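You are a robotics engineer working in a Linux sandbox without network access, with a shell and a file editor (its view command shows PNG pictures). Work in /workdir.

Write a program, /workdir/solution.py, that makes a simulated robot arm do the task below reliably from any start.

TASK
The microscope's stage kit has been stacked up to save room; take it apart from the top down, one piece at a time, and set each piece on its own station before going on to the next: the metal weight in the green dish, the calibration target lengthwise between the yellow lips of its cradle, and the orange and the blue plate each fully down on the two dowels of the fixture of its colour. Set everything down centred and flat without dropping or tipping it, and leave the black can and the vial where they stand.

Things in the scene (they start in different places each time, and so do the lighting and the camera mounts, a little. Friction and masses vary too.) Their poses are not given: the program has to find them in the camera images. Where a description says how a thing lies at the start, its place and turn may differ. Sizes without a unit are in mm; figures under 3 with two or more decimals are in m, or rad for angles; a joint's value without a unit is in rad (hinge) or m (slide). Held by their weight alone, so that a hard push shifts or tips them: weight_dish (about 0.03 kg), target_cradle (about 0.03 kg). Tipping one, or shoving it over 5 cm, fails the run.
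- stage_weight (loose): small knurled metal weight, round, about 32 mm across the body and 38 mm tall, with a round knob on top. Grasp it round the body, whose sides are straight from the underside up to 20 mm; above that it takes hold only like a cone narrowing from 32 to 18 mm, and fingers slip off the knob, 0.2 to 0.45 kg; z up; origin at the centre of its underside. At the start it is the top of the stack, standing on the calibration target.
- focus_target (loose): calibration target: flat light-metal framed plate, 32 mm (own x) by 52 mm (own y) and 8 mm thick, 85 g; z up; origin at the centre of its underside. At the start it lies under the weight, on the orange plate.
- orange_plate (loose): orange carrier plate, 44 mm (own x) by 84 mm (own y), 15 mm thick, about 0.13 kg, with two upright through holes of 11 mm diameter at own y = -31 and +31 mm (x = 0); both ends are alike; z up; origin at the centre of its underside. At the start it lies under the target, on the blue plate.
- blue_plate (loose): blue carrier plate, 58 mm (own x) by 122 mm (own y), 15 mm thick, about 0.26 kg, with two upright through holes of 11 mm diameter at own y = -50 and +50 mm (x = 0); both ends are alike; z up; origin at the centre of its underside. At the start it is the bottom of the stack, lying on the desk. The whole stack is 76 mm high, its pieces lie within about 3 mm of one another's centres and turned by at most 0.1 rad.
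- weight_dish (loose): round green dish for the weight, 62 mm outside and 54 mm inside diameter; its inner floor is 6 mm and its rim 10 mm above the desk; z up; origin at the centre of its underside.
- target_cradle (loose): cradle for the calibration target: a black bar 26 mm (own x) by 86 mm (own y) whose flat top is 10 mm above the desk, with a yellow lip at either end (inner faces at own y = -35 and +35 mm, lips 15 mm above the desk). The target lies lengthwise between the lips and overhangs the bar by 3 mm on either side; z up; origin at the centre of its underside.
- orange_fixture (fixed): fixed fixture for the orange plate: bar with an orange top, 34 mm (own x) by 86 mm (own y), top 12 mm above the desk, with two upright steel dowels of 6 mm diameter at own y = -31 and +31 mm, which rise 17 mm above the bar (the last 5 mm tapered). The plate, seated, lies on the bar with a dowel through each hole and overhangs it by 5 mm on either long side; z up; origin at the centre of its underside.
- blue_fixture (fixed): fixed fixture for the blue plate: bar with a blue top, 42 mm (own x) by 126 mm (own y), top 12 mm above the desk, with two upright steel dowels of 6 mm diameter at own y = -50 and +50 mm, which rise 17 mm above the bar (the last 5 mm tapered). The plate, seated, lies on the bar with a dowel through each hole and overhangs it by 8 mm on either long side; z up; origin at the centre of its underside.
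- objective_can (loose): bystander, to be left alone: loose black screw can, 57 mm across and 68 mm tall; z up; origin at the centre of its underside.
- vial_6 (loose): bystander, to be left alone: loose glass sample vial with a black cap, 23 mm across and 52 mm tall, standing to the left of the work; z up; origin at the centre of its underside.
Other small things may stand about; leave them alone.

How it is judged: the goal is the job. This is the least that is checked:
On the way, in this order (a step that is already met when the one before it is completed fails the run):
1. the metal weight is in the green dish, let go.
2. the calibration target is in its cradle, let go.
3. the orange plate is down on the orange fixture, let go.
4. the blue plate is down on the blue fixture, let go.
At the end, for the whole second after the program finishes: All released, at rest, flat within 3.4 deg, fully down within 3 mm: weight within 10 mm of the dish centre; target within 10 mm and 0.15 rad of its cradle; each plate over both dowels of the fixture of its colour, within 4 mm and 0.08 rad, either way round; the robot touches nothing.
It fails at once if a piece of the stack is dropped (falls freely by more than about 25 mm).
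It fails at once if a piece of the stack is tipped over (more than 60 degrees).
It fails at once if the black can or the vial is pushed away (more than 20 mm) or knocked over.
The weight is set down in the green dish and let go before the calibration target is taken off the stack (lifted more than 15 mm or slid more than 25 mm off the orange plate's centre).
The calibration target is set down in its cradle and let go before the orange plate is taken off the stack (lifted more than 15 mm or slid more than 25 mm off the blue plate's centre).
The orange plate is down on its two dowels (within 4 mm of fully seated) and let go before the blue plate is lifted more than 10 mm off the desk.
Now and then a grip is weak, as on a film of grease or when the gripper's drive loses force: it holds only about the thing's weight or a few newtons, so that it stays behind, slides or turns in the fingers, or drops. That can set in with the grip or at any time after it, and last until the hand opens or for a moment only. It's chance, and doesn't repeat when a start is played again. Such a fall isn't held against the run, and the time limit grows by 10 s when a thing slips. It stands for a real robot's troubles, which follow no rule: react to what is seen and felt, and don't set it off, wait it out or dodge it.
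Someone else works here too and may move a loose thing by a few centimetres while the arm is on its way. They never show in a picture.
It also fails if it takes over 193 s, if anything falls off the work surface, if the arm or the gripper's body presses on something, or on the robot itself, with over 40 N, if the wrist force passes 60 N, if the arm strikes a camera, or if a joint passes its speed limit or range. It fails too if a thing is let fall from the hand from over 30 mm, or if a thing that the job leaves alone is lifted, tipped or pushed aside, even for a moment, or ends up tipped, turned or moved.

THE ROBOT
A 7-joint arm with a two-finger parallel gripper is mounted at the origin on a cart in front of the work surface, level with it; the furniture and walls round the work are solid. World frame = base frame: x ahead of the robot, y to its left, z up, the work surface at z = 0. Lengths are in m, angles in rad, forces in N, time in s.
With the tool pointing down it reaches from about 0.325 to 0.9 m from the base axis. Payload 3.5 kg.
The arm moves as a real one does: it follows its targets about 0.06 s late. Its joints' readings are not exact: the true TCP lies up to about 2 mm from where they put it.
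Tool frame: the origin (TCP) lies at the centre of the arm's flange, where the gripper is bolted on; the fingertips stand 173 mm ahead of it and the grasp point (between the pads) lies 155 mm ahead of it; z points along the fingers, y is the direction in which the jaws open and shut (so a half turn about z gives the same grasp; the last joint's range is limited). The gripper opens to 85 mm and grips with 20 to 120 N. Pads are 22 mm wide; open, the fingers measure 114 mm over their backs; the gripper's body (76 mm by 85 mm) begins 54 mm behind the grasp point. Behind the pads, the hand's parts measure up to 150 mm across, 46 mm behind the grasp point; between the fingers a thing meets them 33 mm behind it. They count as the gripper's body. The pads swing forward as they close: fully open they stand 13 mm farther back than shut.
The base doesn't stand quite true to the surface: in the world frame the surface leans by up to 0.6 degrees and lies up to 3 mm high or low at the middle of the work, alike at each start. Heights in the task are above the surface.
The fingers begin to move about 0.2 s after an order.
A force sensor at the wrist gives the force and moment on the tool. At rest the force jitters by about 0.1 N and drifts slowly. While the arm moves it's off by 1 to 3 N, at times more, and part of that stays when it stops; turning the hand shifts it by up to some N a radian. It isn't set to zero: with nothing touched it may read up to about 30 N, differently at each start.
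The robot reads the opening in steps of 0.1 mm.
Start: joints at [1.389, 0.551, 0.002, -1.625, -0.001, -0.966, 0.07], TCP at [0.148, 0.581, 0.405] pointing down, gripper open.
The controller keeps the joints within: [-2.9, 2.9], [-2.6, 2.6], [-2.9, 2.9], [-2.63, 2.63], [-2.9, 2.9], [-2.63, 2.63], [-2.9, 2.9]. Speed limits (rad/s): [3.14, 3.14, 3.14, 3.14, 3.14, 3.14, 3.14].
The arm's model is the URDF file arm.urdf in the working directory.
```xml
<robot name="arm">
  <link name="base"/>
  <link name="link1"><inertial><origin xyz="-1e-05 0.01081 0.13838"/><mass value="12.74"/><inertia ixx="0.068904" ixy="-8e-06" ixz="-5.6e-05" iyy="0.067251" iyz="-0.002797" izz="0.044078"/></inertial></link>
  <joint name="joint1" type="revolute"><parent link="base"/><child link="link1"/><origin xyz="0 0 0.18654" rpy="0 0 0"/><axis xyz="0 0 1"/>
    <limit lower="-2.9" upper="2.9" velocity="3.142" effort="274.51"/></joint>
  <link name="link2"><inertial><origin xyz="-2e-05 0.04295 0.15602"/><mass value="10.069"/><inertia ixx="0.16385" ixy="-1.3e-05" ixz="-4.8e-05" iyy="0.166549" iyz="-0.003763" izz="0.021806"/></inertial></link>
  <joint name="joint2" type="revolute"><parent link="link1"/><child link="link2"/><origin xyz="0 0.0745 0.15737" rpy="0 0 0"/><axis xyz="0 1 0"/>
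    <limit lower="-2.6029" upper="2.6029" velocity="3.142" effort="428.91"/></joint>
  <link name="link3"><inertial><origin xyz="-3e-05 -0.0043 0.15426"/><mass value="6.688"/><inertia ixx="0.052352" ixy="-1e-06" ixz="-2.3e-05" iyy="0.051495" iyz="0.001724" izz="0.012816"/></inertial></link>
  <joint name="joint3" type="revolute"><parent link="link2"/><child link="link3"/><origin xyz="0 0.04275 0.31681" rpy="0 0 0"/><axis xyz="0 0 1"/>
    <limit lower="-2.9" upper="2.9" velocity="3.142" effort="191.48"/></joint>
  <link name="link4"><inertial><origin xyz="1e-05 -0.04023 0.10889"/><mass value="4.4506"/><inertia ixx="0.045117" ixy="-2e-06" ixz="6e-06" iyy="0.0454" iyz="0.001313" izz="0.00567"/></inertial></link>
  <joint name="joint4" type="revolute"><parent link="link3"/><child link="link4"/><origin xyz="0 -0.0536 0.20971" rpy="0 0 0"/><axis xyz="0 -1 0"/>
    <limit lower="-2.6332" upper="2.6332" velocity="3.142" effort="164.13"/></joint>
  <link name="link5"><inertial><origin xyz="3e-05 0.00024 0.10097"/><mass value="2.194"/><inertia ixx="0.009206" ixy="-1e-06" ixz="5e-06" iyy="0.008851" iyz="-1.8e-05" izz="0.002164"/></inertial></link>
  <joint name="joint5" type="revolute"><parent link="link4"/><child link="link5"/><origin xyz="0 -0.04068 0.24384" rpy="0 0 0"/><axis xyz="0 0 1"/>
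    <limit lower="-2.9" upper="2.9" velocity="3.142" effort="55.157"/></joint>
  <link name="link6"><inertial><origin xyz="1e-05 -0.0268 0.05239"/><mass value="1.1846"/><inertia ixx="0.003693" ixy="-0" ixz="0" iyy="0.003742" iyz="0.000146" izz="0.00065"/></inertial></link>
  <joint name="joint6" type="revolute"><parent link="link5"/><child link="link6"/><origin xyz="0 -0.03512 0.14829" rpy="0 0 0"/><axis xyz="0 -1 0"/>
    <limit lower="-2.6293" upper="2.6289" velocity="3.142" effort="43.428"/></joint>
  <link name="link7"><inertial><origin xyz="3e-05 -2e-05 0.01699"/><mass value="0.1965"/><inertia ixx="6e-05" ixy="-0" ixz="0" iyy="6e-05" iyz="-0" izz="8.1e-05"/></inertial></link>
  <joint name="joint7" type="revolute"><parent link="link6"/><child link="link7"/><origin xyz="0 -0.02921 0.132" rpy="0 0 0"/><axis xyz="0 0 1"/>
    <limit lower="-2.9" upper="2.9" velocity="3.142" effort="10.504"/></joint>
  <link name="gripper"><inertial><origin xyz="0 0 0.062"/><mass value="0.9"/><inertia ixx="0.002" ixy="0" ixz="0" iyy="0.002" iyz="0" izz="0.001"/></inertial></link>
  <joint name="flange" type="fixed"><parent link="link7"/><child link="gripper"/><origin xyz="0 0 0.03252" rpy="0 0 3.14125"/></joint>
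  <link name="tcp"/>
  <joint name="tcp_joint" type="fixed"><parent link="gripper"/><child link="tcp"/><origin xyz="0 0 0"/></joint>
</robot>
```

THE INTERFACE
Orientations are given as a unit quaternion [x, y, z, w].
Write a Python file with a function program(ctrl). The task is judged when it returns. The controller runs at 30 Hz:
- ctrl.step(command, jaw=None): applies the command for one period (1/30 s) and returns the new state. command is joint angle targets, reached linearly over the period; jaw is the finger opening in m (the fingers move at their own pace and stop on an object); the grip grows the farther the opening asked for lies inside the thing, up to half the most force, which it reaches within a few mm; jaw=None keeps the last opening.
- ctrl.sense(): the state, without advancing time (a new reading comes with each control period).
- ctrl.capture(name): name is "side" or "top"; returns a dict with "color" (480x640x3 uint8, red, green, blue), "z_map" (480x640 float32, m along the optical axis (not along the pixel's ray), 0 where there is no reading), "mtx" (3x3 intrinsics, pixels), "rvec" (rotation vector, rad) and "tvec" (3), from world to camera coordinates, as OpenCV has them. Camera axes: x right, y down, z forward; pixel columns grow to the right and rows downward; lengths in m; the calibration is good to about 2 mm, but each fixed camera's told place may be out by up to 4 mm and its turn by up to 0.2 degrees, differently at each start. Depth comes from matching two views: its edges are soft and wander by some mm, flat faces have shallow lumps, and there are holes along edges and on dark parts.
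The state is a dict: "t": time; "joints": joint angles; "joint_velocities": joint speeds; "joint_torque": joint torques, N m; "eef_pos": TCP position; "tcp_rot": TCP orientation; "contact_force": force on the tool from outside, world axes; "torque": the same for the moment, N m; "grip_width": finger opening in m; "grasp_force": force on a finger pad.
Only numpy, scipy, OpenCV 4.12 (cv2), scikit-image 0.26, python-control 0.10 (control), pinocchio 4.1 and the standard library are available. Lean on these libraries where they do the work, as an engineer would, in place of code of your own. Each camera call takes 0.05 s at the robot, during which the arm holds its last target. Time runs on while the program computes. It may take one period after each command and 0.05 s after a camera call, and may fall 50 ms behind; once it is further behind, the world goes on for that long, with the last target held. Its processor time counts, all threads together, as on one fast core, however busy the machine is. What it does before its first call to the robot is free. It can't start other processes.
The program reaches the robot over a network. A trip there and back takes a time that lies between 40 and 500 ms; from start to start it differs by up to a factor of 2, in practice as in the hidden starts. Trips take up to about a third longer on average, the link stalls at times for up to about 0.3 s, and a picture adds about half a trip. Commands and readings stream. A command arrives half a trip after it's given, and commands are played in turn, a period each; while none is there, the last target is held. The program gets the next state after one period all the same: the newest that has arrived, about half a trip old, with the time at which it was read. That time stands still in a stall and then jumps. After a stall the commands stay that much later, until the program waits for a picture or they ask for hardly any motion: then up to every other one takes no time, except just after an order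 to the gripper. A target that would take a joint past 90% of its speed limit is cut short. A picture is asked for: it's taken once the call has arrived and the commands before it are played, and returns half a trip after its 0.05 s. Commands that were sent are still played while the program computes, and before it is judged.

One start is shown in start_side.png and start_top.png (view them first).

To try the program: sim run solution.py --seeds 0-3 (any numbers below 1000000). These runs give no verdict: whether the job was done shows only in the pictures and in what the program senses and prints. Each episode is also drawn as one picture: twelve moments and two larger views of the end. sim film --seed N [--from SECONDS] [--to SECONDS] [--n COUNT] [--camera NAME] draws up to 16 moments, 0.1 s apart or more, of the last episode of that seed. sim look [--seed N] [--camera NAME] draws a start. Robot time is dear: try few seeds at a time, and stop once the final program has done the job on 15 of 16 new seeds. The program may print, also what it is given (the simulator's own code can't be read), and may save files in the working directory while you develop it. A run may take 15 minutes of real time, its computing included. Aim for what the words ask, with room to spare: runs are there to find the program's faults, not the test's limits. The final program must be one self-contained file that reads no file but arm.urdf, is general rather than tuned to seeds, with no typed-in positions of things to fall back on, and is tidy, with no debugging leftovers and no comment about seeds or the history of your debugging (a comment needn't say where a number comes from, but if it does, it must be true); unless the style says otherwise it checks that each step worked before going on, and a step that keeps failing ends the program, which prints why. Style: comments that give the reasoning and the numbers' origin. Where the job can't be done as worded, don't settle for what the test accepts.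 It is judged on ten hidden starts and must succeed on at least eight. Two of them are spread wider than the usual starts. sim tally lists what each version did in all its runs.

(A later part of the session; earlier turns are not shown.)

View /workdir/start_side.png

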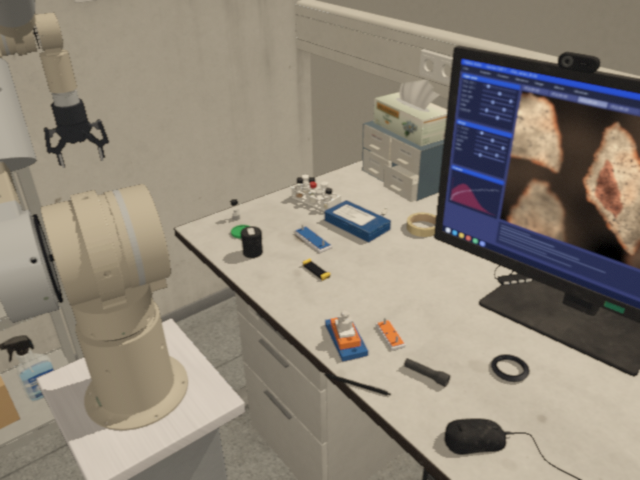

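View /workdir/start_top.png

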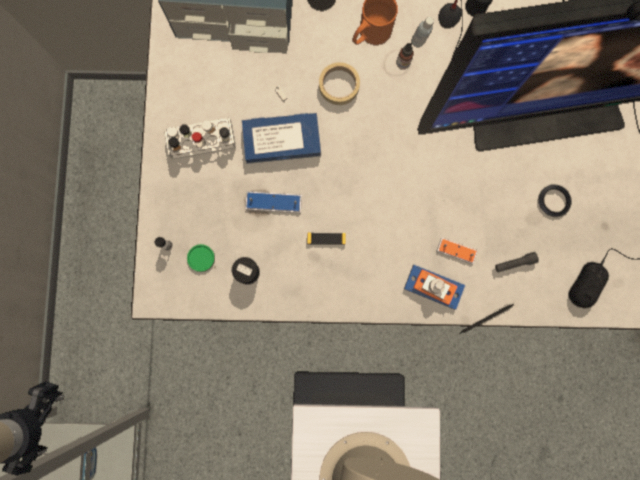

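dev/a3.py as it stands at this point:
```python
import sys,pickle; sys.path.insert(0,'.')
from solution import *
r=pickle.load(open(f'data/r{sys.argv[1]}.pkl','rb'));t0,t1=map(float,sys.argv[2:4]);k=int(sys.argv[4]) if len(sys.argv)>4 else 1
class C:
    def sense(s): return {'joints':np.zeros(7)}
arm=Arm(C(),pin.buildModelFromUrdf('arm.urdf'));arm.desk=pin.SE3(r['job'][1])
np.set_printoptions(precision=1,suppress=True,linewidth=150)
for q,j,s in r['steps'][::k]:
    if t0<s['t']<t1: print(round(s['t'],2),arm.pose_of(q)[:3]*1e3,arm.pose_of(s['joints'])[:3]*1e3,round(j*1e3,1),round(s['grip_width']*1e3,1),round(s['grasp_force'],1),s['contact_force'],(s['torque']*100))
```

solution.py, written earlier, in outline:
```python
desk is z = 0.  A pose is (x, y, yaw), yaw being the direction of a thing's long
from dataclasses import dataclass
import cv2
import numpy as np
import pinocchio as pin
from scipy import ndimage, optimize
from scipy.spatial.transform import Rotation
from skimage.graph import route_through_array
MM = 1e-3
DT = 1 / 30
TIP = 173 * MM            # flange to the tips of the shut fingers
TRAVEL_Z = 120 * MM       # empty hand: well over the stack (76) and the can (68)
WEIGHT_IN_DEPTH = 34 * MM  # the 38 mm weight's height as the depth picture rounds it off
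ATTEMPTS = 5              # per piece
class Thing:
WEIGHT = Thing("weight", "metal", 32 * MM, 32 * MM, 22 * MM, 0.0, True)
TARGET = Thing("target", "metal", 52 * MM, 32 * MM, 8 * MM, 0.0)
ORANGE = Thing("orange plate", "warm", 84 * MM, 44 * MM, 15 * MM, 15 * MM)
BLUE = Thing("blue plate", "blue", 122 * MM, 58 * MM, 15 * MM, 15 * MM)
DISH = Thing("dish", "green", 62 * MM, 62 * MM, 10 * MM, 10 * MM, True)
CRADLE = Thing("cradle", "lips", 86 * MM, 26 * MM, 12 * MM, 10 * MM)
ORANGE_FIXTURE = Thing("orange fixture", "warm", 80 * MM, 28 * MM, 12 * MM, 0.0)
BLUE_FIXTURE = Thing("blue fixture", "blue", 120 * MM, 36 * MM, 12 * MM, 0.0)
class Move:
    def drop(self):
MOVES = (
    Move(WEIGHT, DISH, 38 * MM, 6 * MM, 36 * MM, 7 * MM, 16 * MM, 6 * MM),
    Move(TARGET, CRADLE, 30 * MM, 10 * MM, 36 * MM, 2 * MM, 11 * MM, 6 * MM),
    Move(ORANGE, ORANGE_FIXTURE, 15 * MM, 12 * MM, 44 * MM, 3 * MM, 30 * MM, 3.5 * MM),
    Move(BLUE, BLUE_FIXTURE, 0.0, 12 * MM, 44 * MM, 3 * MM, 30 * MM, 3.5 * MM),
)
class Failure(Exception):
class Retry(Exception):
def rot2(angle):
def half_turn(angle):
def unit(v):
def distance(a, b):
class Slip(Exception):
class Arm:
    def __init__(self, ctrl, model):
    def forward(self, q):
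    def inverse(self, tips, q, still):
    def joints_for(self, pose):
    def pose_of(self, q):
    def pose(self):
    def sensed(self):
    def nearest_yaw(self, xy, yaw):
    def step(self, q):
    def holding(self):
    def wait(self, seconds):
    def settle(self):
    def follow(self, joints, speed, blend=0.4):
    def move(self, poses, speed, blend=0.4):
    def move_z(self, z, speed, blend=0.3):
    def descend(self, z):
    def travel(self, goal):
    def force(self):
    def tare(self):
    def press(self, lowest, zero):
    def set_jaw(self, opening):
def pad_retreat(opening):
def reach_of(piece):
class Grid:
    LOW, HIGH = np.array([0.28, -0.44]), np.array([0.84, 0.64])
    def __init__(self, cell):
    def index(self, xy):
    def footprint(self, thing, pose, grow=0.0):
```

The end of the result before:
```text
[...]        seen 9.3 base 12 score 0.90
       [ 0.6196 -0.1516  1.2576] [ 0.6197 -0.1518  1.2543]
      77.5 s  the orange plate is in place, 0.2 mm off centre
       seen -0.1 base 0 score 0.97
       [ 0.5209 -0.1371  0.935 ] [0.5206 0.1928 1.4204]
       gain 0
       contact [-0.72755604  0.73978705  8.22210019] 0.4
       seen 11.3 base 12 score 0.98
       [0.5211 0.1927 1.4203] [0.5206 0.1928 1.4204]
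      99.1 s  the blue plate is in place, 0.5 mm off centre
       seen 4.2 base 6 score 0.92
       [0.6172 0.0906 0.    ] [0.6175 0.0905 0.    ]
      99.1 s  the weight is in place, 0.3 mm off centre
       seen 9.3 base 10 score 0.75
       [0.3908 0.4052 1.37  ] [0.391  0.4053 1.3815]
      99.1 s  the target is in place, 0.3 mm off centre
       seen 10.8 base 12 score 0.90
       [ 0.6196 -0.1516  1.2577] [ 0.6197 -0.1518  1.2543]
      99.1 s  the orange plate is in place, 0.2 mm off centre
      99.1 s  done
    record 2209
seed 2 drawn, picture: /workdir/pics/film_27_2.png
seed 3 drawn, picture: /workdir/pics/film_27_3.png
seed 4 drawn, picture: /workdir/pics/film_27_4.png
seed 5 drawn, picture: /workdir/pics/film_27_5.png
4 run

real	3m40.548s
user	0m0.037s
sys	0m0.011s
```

```bash
cd /workdir; python dev/a3.py 5415 43 58 4; sim film --seed 4 --from 45 --to 54 --n 8
```

View /workdir/pics/film_27_4.png

```text
44.64 [149.1 582.1 234.9] [149.7 582.3 236.1] 54.0 46.0 0.0 [-17.5  -1.1  -5.7] [  2.9  57.4 -18.4]
44.77 [160.5 569.9 232.6] [149.7 582.3 236.1] 54.0 46.0 0.0 [-17.5  -1.2  -5.7] [  1.5  56.5 -18.6]
44.92 [204.6 521.  223.5] [151.4 581.5 235.5] 54.0 46.0 0.0 [-19.1   1.6  -5. ] [ 18.4  69.5 -18.7]
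45.05 [263.6 451.2 210.8] [174.2 556.1 229.2] 54.0 53.8 0.0 [-23.5   3.2  -4. ] [ 23.2  78.3 -19.7]
45.17 [322.9 380.6 198.1] [227.7 494.9 219.4] 54.0 54.0 0.0 [-17.7   0.9  -7.4] [  4.3  58.3 -18.3]
45.31 [382.1 310.2 185.5] [288.7 422.  208.3] 54.0 54.0 0.0 [-17.1   0.2  -2.9] [  2.8  56.3 -19.4]
45.43 [441.3 239.9 172.9] [345.1 355.2 196.8] 54.0 54.0 0.0 [-17.4  -0.9  -5.7] [ -0.1  54.6 -21. ]
45.58 [500.7 169.4 160.3] [411.7 275.9 182.9] 54.0 54.0 0.0 [-17.3  -1.3  -5.2] [  7.5  51.9 -20.3]
45.71 [560.3  98.7 147.6] [466.5 209.1 170.5] 54.0 54.0 0.0 [-20.    0.4  -5.4] [  3.3  57.6 -19.8]
45.84 [619.9  27.9 134.7] [526.2 138.4 157.5] 54.0 54.0 0.0 [-17.3  -3.3  -3.4] [  4.8  56.5 -20.7]
45.98 [668.3 -32.  111.6] [585.4  67.2 144.3] 54.0 54.0 0.0 [-19.4  -0.2  -3.5] [  4.9  53.6 -19.6]
46.11 [685.  -54.3  81.2] [644.5  -3.7 129.7] 54.0 54.0 0.0 [-16.2  -2.6  -2.8] [  0.9  48.9 -19.8]
46.25 [685.7 -55.3  73. ] [680.1 -57.2  95.5] 54.0 54.0 0.0 [-25.3  -4.2  -3.8] [-32.5 105.5 -64.3]
46.73 [685.7 -55.3  71.7] [679.6 -59.9  70.7] 54.0 54.0 0.0 [-30.1  -2.6  -6.8] [-11.9 185.2 -87.2]
46.87 [685.7 -55.3  60.9] [679.7 -59.9  70.7] 54.0 54.0 0.0 [-29.9  -2.4  -6.6] [-13.1 186.5 -87.3]
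47.0 [685.7 -55.3  45.3] [680.  -60.2  68.7] 54.0 54.0 0.0 [-34.3  -3.   -0.9] [ -36.9  213.2 -110. ]
47.13 [685.7 -55.3  35.9] [679.9 -60.2  53.7] 54.0 54.0 0.0 [-33.8  -3.4  -0.9] [ -40.6  192.  -102.5]
47.27 [685.7 -55.3  35. ] [679.6 -59.9  37.7] 54.0 54.0 0.0 [-30.6  -2.9  -2.8] [-33.6 164.9 -87.2]
47.4 [685.7 -55.3  33. ] [679.4 -59.7  32.2] 54.0 54.0 0.0 [-28.4  -2.7  -6.6] [-13.5 168.2 -77.9]
47.53 [685.7 -55.3  31.1] [679.4 -59.4  32.6] 54.0 54.0 0.0 [-31.5  -1.3  -3.3] [-11.7 183.6 -85.2]
47.67 [685.7 -55.3  31. ] [679.8 -60.1  30.8] 54.0 54.0 0.0 [-30.6  -4.4  -3.9] [-38.  179.1 -95.2]
47.79 [685.7 -55.3  31. ] [679.8 -60.2  29.6] 54.0 54.0 0.0 [-29.5  -5.   -5.3] [-44.  177.3 -95.9]
47.92 [685.7 -55.3  31. ] [679.8 -60.2  29.6] 54.0 54.0 0.0 [-29.4  -5.3  -6.4] [-42.8 178.4 -98.7]
48.07 [685.7 -55.3  31. ] [679.8 -60.2  29.6] 54.0 54.0 0.0 [-29.4  -5.5  -6.5] [-44.4 177.3 -97.7]
48.2 [685.7 -55.3  31. ] [679.8 -60.2  29.6] 54.0 54.0 0.0 [-29.4  -5.4  -6.6] [-42.8 179.1 -97.6]
48.33 [685.7 -55.3  31. ] [679.8 -60.2  29.6] 54.0 54.0 0.0 [-29.4  -5.4  -6.6] [-43.1 177.8 -98.8]
48.46 [685.7 -55.3  31. ] [679.8 -60.2  29.6] 54.0 54.0 0.0 [-29.3  -5.5  -6.6] [-42.8 178.2 -97.2]
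48.59 [685.7 -55.3  31. ] [679.8 -60.2  29.6] 54.0 54.0 0.0 [-29.3  -5.4  -6.5] [-42.5 178.9 -97.1]
48.73 [685.7 -55.3  31. ] [679.8 -60.2  29.6] 54.0 54.0 0.0 [-29.3  -5.5  -6.6] [-41.4 178.1 -97.4]
48.87 [685.7 -55.3  31. ] [679.8 -60.2  29.6] 54.0 54.0 0.0 [-29.2  -5.5  -6.6] [-43.9 178.5 -98.2]
48.99 [685.7 -55.3  31. ] [679.8 -60.2  29.6] 54.0 54.0 0.0 [-29.4  -5.4  -6.4] [-43.2 178.7 -97.4]
49.12 [685.7 -55.3  31. ] [679.8 -60.2  29.6] 54.0 54.0 0.0 [-29.4  -5.4  -6.5] [-43.  178.4 -98.3]
49.27 [685.7 -55.3  31. ] [679.8 -60.2  29.6] 54.0 54.0 0.0 [-29.4  -5.4  -6.6] [-42.9 178.3 -97.9]
49.4 [685.7 -55.3  31. ] [679.8 -60.2  29.6] 54.0 54.0 0.0 [-29.3  -5.4  -6.6] [-43.1 178.5 -98. ]
49.53 [685.7 -55.3  31. ] [679.8 -60.2  29.6] 54.0 54.0 0.0 [-29.2  -5.5  -6.6] [-42.2 177.8 -97.1]
49.67 [685.7 -55.3  31. ] [679.8 -60.2  29.6] 25.0 54.0 0.0 [-29.2  -5.3  -6.6] [-43.1 180.1 -97.8]
49.79 [685.7 -55.3  31. ] [679.8 -60.2  29.6] 25.0 54.0 0.0 [-29.3  -5.5  -6.6] [-41.9 179.5 -97.6]
49.92 [685.7 -55.3  31. ] [679.7 -60.2  29.6] 25.0 53.4 0.0 [-30.3  -4.   -6.2] [-29.1 182.6 -87. ]
50.07 [685.7 -55.3  31. ] [680.3 -59.3  29.7] 25.0 33.3 0.0 [-28.   -3.6  -5.5] [-20.3 168.1 -74.1]
50.2 [685.7 -55.3  31. ] [680.7 -59.7  30.1] 25.0 29.9 61.1 [-27.4  -3.   -3.2] [-17.7 156.3 -75.8]
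50.33 [685.7 -55.3  31.1] [680.7 -59.7  30.1] 25.0 29.9 61.9 [-28.5  -3.2  -0.4] [-20.4 176.7 -81.6]
50.46 [685.7 -55.3  33.7] [680.7 -59.7  30.1] 25.0 29.9 61.9 [-28.4  -3.1  -0.4] [-23.  175.1 -79.7]
50.6 [685.7 -55.3  40.6] [680.7 -59.7  30.1] 25.0 29.9 61.7 [-27.6  -3.6  -3.5] [-27.2 171.6 -79.2]
50.73 [685.7 -55.3  43.9] [680.2 -58.7  32.8] 25.0 29.9 61.0 [-25.9  -1.6  -8.7] [  1.6 145.7 -60. ]
50.86 [685.7 -55.3  44. ] [680.5 -59.3  40.4] 25.0 29.9 61.0 [-25.9  -2.3  -7.8] [ -5.9 159.2 -67.3]
50.99 [685.7 -55.3  44. ] [680.5 -59.3  42.4] 25.0 29.9 60.8 [-27.6  -1.6  -4.7] [-17.6 157.6 -71.8]
51.12 [685.7 -55.3  44. ] [680.5 -59.3  42.3] 25.0 29.9 60.8 [-26.9  -2.4  -5.8] [-21.2 151.9 -71. ]
51.27 [685.7 -55.3  44. ] [680.5 -59.3  42.3] 25.0 29.9 60.9 [-26.8  -2.4  -5.8] [-18.3 152.9 -71.6]
51.39 [685.7 -55.3  44. ] [680.5 -59.3  42.3] 25.0 29.9 60.9 [-26.8  -2.2  -5.7] [-19.9 152.7 -69.9]
51.53 [685.7 -55.3  44. ] [680.5 -59.3  42.3] 25.0 29.9 60.9 [-26.7  -2.4  -5.8] [-19.5 151.9 -71.3]
51.67 [685.7 -55.3  44. ] [680.5 -59.3  42.3] 25.0 29.9 60.9 [-26.9  -2.4  -5.8] [-19.6 152.6 -70.5]
51.8 [685.7 -55.3  44. ] [680.5 -59.3  42.3] 25.0 29.9 60.9 [-26.7  -2.3  -5.7] [-19.6 153.4 -71. ]
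51.93 [685.7 -55.3  44. ] [680.5 -59.3  42.3] 25.0 29.9 60.9 [-26.8  -2.4  -5.8] [-20.4 152.9 -69.5]
52.07 [685.7 -55.3  44. ] [680.5 -59.3  42.3] 25.0 29.9 60.9 [-26.7  -2.4  -5.8] [-19.4 152.8 -68.6]
52.19 [685.7 -55.3  44. ] [680.5 -59.3  42.3] 25.0 29.9 60.9 [-26.8  -2.5  -5.8] [-19.4 152.7 -71.6]
52.33 [685.7 -55.3  44. ] [680.5 -59.3  42.3] 25.0 29.9 60.9 [-26.7  -2.3  -5.9] [-21.4 151.9 -70.3]
52.47 [685.7 -55.3  44. ] [680.5 -59.3  42.3] 25.0 29.9 60.9 [-26.9  -2.3  -5.8] [-20.7 152.3 -69.9]
52.59 [685.7 -55.3  44. ] [680.5 -59.3  42.3] 25.0 29.9 60.9 [-26.9  -2.3  -5.8] [-21.3 152.5 -70.1]
52.73 [685.7 -55.3  44. ] [680.5 -59.3  42.3] 25.0 29.9 60.9 [-26.9  -2.3  -5.8] [-20.  152.6 -70. ]
52.87 [685.7 -55.3  44.3] [680.5 -59.3  42.3] 25.0 29.9 60.9 [-26.9  -2.4  -5.8] [-20.8 153.2 -70.6]
53.0 [685.7 -55.3  49.6] [680.5 -59.3  42.3] 25.0 29.9 60.9 [-26.7  -2.3  -5.8] [-19.7 152.5 -70.8]
53.12 [685.7 -55.3  60. ] [680.4 -59.2  42.6] 25.0 29.9 61.0 [-24.4  -1.7  -9.1] [ -1.7 139.2 -57.3]
53.27 [685.7 -55.3  70.7] [680.2 -58.9  50.8] 25.0 29.9 61.0 [-25.1  -1.4  -8.2] [  1.8 143.4 -57.1]
53.39 [685.7 -55.3  81.4] [680.4 -59.   61.8] 25.0 29.9 61.0 [-26.   -2.   -8.5] [ -1.8 154.9 -63.3]
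53.53 [685.7 -55.3  92. ] [680.4 -59.1  73.2] 25.0 29.9 61.0 [-26.4  -2.2  -7.7] [ -1.7 153.4 -62. ]
53.66 [685.7 -55.3 102.7] [680.4 -59.   83.2] 25.0 29.9 61.0 [-25.4  -1.4  -8.3] [ -0.4 154.4 -63.1]
53.8 [685.7 -55.3 113.3] [680.4 -59.1  94.6] 25.0 29.9 61.0 [-26.7  -1.4  -9.7] [ -1.8 154.4 -64.4]
53.92 [685.7 -55.3 124. ] [680.4 -59.  104.6] 25.0 29.9 61.0 [-25.4  -1.8  -8.6] [ -1.2 155.4 -63.6]
54.06 [685.7 -55.3 134.7] [680.4 -59.  115.3] 25.0 29.9 61.0 [-26.1  -2.4  -8.5] [ -1.7 156.2 -64.8]
54.19 [685.7 -55.3 145.3] [680.4 -59.  126. ] 25.0 29.9 61.0 [-25.8  -2.   -9.3] [  0.  154.8 -63.9]
54.33 [685.7 -55.3 156. ] [680.5 -59.  136.7] 25.0 29.9 61.0 [-25.5  -2.2  -8.5] [ -3.7 155.7 -64.1]
54.46 [685.7 -55.3 166.7] [680.5 -59.  147.4] 25.0 29.9 61.0 [-26.5  -1.9  -7.8] [  0.8 155.9 -63.5]
54.6 [685.7 -55.3 177.3] [680.5 -59.  158.8] 25.0 29.9 61.0 [-26.5  -1.6  -9.2] [ -0.6 156.3 -63.7]
54.73 [685.7 -55.3 188. ] [680.5 -59.  169.5] 25.0 29.9 61.0 [-27.2  -1.1  -8.1] [ -2.3 157.4 -64.1]
54.87 [685.7 -55.3 198.7] [680.5 -59.  180.2] 25.0 29.9 61.0 [-27.3  -2.   -7.9] [ -1.9 157.7 -64.4]
54.99 [685.7 -55.3 209.3] [680.5 -59.  190.2] 25.0 29.9 61.0 [-26.8  -1.7  -8.1] [ -1.7 157.5 -64.7]
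55.12 [685.7 -55.3 220. ] [680.6 -59.  200.9] 25.0 29.9 61.0 [-25.2  -1.9  -8.8] [ -0.6 156.2 -64.7]
55.26 [685.7 -55.3 230.7] [680.6 -59.  211.6] 25.0 29.9 61.0 [-26.7  -2.5  -8.6] [ -0.4 157.6 -64.1]
55.4 [685.7 -55.3 241.3] [680.6 -59.  223. ] 25.0 29.9 61.0 [-26.7  -1.5  -7.9] [ -1.9 159.1 -64. ]
55.52 [685.7 -55.3 252. ] [680.6 -59.  233. ] 25.0 29.9 61.0 [-27.   -2.   -8.4] [ -1.1 158.9 -65.6]
55.66 [685.7 -55.3 262.7] [680.6 -59.  243.7] 25.0 29.9 61.0 [-26.9  -1.4  -8.3] [ -0.1 160.4 -66.4]
55.8 [685.7 -55.3 273.3] [680.6 -59.  255. ] 25.0 29.9 61.0 [-27.7  -2.   -8. ] [ -2.3 161.1 -66.1]
55.93 [685.7 -55.3 284. ] [680.7 -59.  265.8] 25.0 29.9 61.0 [-26.3  -2.   -7.5] [ -2.5 161.2 -65.2]
56.07 [685.7 -55.3 294.7] [680.7 -59.  276.4] 25.0 29.9 61.0 [-26.4  -1.2  -8.4] [ -3.1 163.4 -65.1]
56.2 [685.7 -55.3 305.3] [680.7 -59.  287.2] 25.0 29.9 61.0 [-26.6  -2.4  -8.4] [ -2.6 161.4 -65.8]
56.33 [685.7 -55.3 316. ] [680.7 -59.  297.2] 25.0 29.9 61.0 [-27.1  -1.6  -9.2] [ -1.  162.2 -66. ]
56.46 [685.7 -55.3 326.7] [680.7 -59.  307.9] 25.0 29.9 61.0 [-26.4  -2.4  -9.1] [ -4.1 165.5 -67.9]
56.59 [685.7 -55.3 337.3] [680.8 -59.  318.5] 25.0 29.9 61.0 [-27.6  -2.5  -8.5] [ -2.2 164.8 -67.9]
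56.73 [685.8 -55.3 348. ] [680.8 -59.  329.9] 25.0 29.9 61.0 [-26.3  -1.6  -9.1] [ -3.1 165.7 -68.8]
56.86 [685.7 -55.3 358.7] [680.8 -59.  340. ] 25.0 29.9 61.0 [-26.9  -2.4  -8.4] [ -3.3 168.2 -68.9]
57.0 [685.8 -55.3 369.3] [680.8 -59.1 351.3] 25.0 29.9 61.0 [-27.9  -2.1  -8.7] [ -3.1 168.2 -69.8]
57.12 [685.7 -55.3 380. ] [680.9 -59.1 361.4] 25.0 29.9 61.0 [-27.7  -2.5  -8.2] [ -1.5 169.  -69.2]
57.27 [685.8 -55.3 390.7] [680.9 -59.1 372.7] 25.0 29.9 61.0 [-27.4  -2.3  -8.2] [ -2.6 170.  -71.2]
57.4 [685.7 -55.3 401.3] [680.9 -59.1 383.5] 25.0 29.9 61.0 [-27.4  -2.4  -9.6] [ -3.6 171.1 -70.9]
57.52 [685.8 -55.3 412. ] [681.  -59.1 393.5] 25.0 29.9 61.0 [-27.4  -1.9  -8.3] [ -3.1 171.9 -71.8]
57.67 [685.8 -55.3 422.7] [681.  -59.2 404.9] 25.0 29.9 61.0 [-28.2  -2.1  -9.2] [ -3.  172.9 -70.9]
57.8 [685.8 -55.3 433.4] [681.  -59.2 415.6] 25.0 29.9 61.0 [-26.9  -1.9  -8.6] [ -3.7 174.6 -72.4]
57.92 [685.8 -55.3 444. ] [681.  -59.1 425.6] 25.0 29.9 61.0 [-27.1  -3.6  -8.4] [ -3.5 178.7 -73.7]
picture: /workdir/pics/part_0_4.png
```

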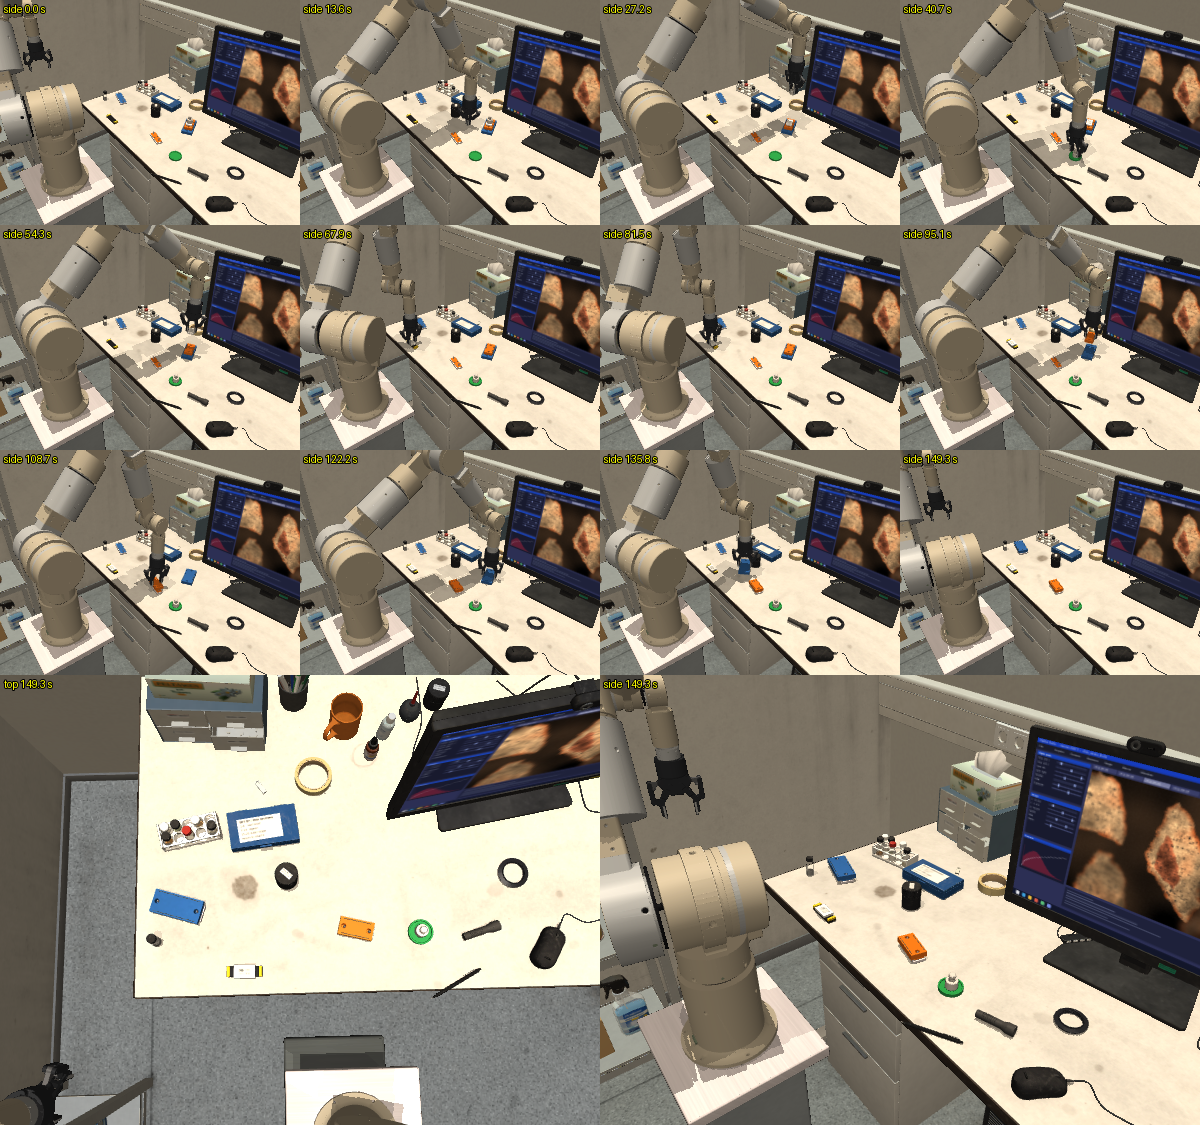

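```bash
cd /workdir; cat > dev/a6.py <<'E'
import sys,pickle; sys.path.insert(0,'.')
from solution import *
np.set_printoptions(precision=3,suppress=True,linewidth=200)
r=pickle.load(open('data/r5415.pkl','rb'));P=[(f,s) for n,f,s in r['pics'] if n=='top'];c=Camera(P[0][0]);c.pose=pin.SE3(r['job'][0])
S=[(f,s) for n,f,s in r['pics'] if n=='side'];cs=Camera(S[0][0])
for name,cam,f in (('top',c,P[0][0]),('side',cs,S[0][0])):
    Q=cloud(cam.pose,cam.mtx,cv2.medianBlur(f['z_map'],5)).reshape(-1,3);Q=Q[(Q[:,0]>.6)&(Q[:,0]<.9)&(Q[:,1]<.05)&(Q[:,1]>-.4)]
    for z in np.arange(.03,.6,.05):
        q=Q[(Q[:,2]>z)&(Q[:,2]<z+.05)]
        if len(q)>5: print(name,round(z,2),len(q),'ymax',q[:,1].max().round(3),np.array([q[(q[:,1]<y)&(q[:,1]>y-.02),0].min(initial=1) for y in np.arange(-.04,-.25,-.02)]))
class C:
    def sense(s): return {'joints':np.zeros(7)}
arm=Arm(C(),pin.buildModelFromUrdf('arm.urdf'));arm.desk=pin.SE3(r['job'][1])
def rect(cam,f,q,ax,zr=.2):
    h=arm.forward(q);b,a=np.meshgrid(np.arange(-zr,.01,.0004),np.arange(-.1,.1,.0004),indexing='ij')
    im=cam.sample(f['color'],h.translation+b[...,None]*h.rotation[:,2]+a[...,None]*h.rotation[:,ax])[...,::-1].copy()
    for k in range(0,500,25): cv2.line(im,(k,0),(k,im.shape[0]),(0,0,255) if k%125==0 else (0,160,0))
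    for k in range(0,im.shape[0],25): cv2.line(im,(0,k),(500,k),(0,0,255) if k%125==0 else (0,160,0))
    return im
e=pickle.load(open('data/e1.pkl','rb'))[1];ce=Camera(e[0][2])
cv2.imwrite('pics/m.png',np.hstack([rect(c,P[2][0],P[2][1]['joints'],1,.4),rect(cs,S[0][0],S[0][1]['joints'],1,.4),rect(cs,S[1][0],S[1][1]['joints'],1,.4),rect(cs,S[4][0],S[4][1]['joints'],0,.4)]))
E
python dev/a6.py
```

View /workdir/pics/m.png

```text
top 0.03 439 ymax -0.033 [0.66  0.66  0.757 0.736 0.74  0.851 1.    0.751 0.756 0.759 0.766]
top 0.08 440 ymax -0.092 [1.    1.    0.724 0.725 0.732 1.    0.739 0.743 0.748 0.747 0.753]
top 0.13 1253 ymax -0.091 [1.    1.    0.726 0.729 0.735 0.737 0.738 0.747 0.749 0.752 0.753]
top 0.18 1161 ymax -0.094 [1.    1.    0.731 0.73  0.735 0.739 0.744 0.745 0.749 0.754 0.757]
top 0.23 1280 ymax -0.095 [1.    1.    0.731 0.727 0.735 0.738 0.74  0.744 0.75  0.753 0.758]
top 0.28 1452 ymax -0.091 [1.    1.    0.729 0.727 0.733 0.734 0.739 0.747 0.749 0.753 0.754]
top 0.33 1683 ymax -0.091 [1.    1.    0.729 0.728 0.731 0.735 0.742 0.745 0.75  0.752 0.756]
top 0.38 1940 ymax -0.09 [1.    1.    0.725 0.725 0.732 0.738 0.742 0.746 0.749 0.752 0.755]
top 0.43 2291 ymax -0.092 [1.    1.    0.725 0.725 0.734 0.739 0.743 0.745 0.75  0.752 0.755]
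top 0.48 2297 ymax -0.091 [1.    1.    0.725 0.726 0.734 0.737 0.74  0.745 0.747 0.752 0.756]
top 0.53 4673 ymax -0.088 [1.    1.    0.724 0.726 0.73  0.735 0.741 0.743 0.745 0.75  0.754]
top 0.58 147 ymax -0.314 [1. 1. 1. 1. 1. 1. 1. 1. 1. 1. 1.]
side 0.03 496 ymax 0.035 [0.656 0.647 0.661 0.761 0.81  0.78  0.778 0.788 1.    0.782 0.809]
side 0.08 1140 ymax -0.068 [1.    0.751 0.725 0.722 0.727 0.729 0.734 0.742 0.746 0.746 0.749]
side 0.13 2617 ymax 0.036 [1.    0.749 0.729 0.721 0.729 0.736 0.74  0.743 0.747 0.749 0.75 ]
side 0.18 2680 ymax 0.002 [0.792 0.768 1.    0.719 0.727 0.734 0.738 0.743 0.746 0.748 0.755]
side 0.23 2867 ymax -0.053 [0.779 0.754 0.732 0.719 0.726 0.733 0.738 0.742 0.745 0.748 0.751]
side 0.28 3099 ymax -0.084 [1.    1.    0.726 0.721 0.732 0.737 0.74  0.744 0.748 0.75  0.753]
side 0.33 3252 ymax -0.099 [1.    1.    0.729 0.721 0.73  0.735 0.739 0.74  0.744 0.749 0.751]
side 0.38 3578 ymax 0.005 [1.    1.    1.    0.718 0.728 0.734 0.738 0.74  0.745 0.751 0.754]
side 0.43 3806 ymax -0.009 [0.778 0.752 0.728 0.724 0.731 0.734 0.738 0.742 0.744 0.748 0.751]
side 0.48 4112 ymax -0.006 [0.823 0.819 0.732 0.721 0.73  0.733 0.74  0.741 0.743 0.747 0.753]
side 0.53 2883 ymax -0.053 [0.819 0.802 0.758 0.722 0.728 0.731 0.735 0.738 0.741 0.747 0.753]
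side 0.58 67 ymax -0.317 [1. 1. 1. 1. 1. 1. 1. 1. 1. 1. 1.]
```

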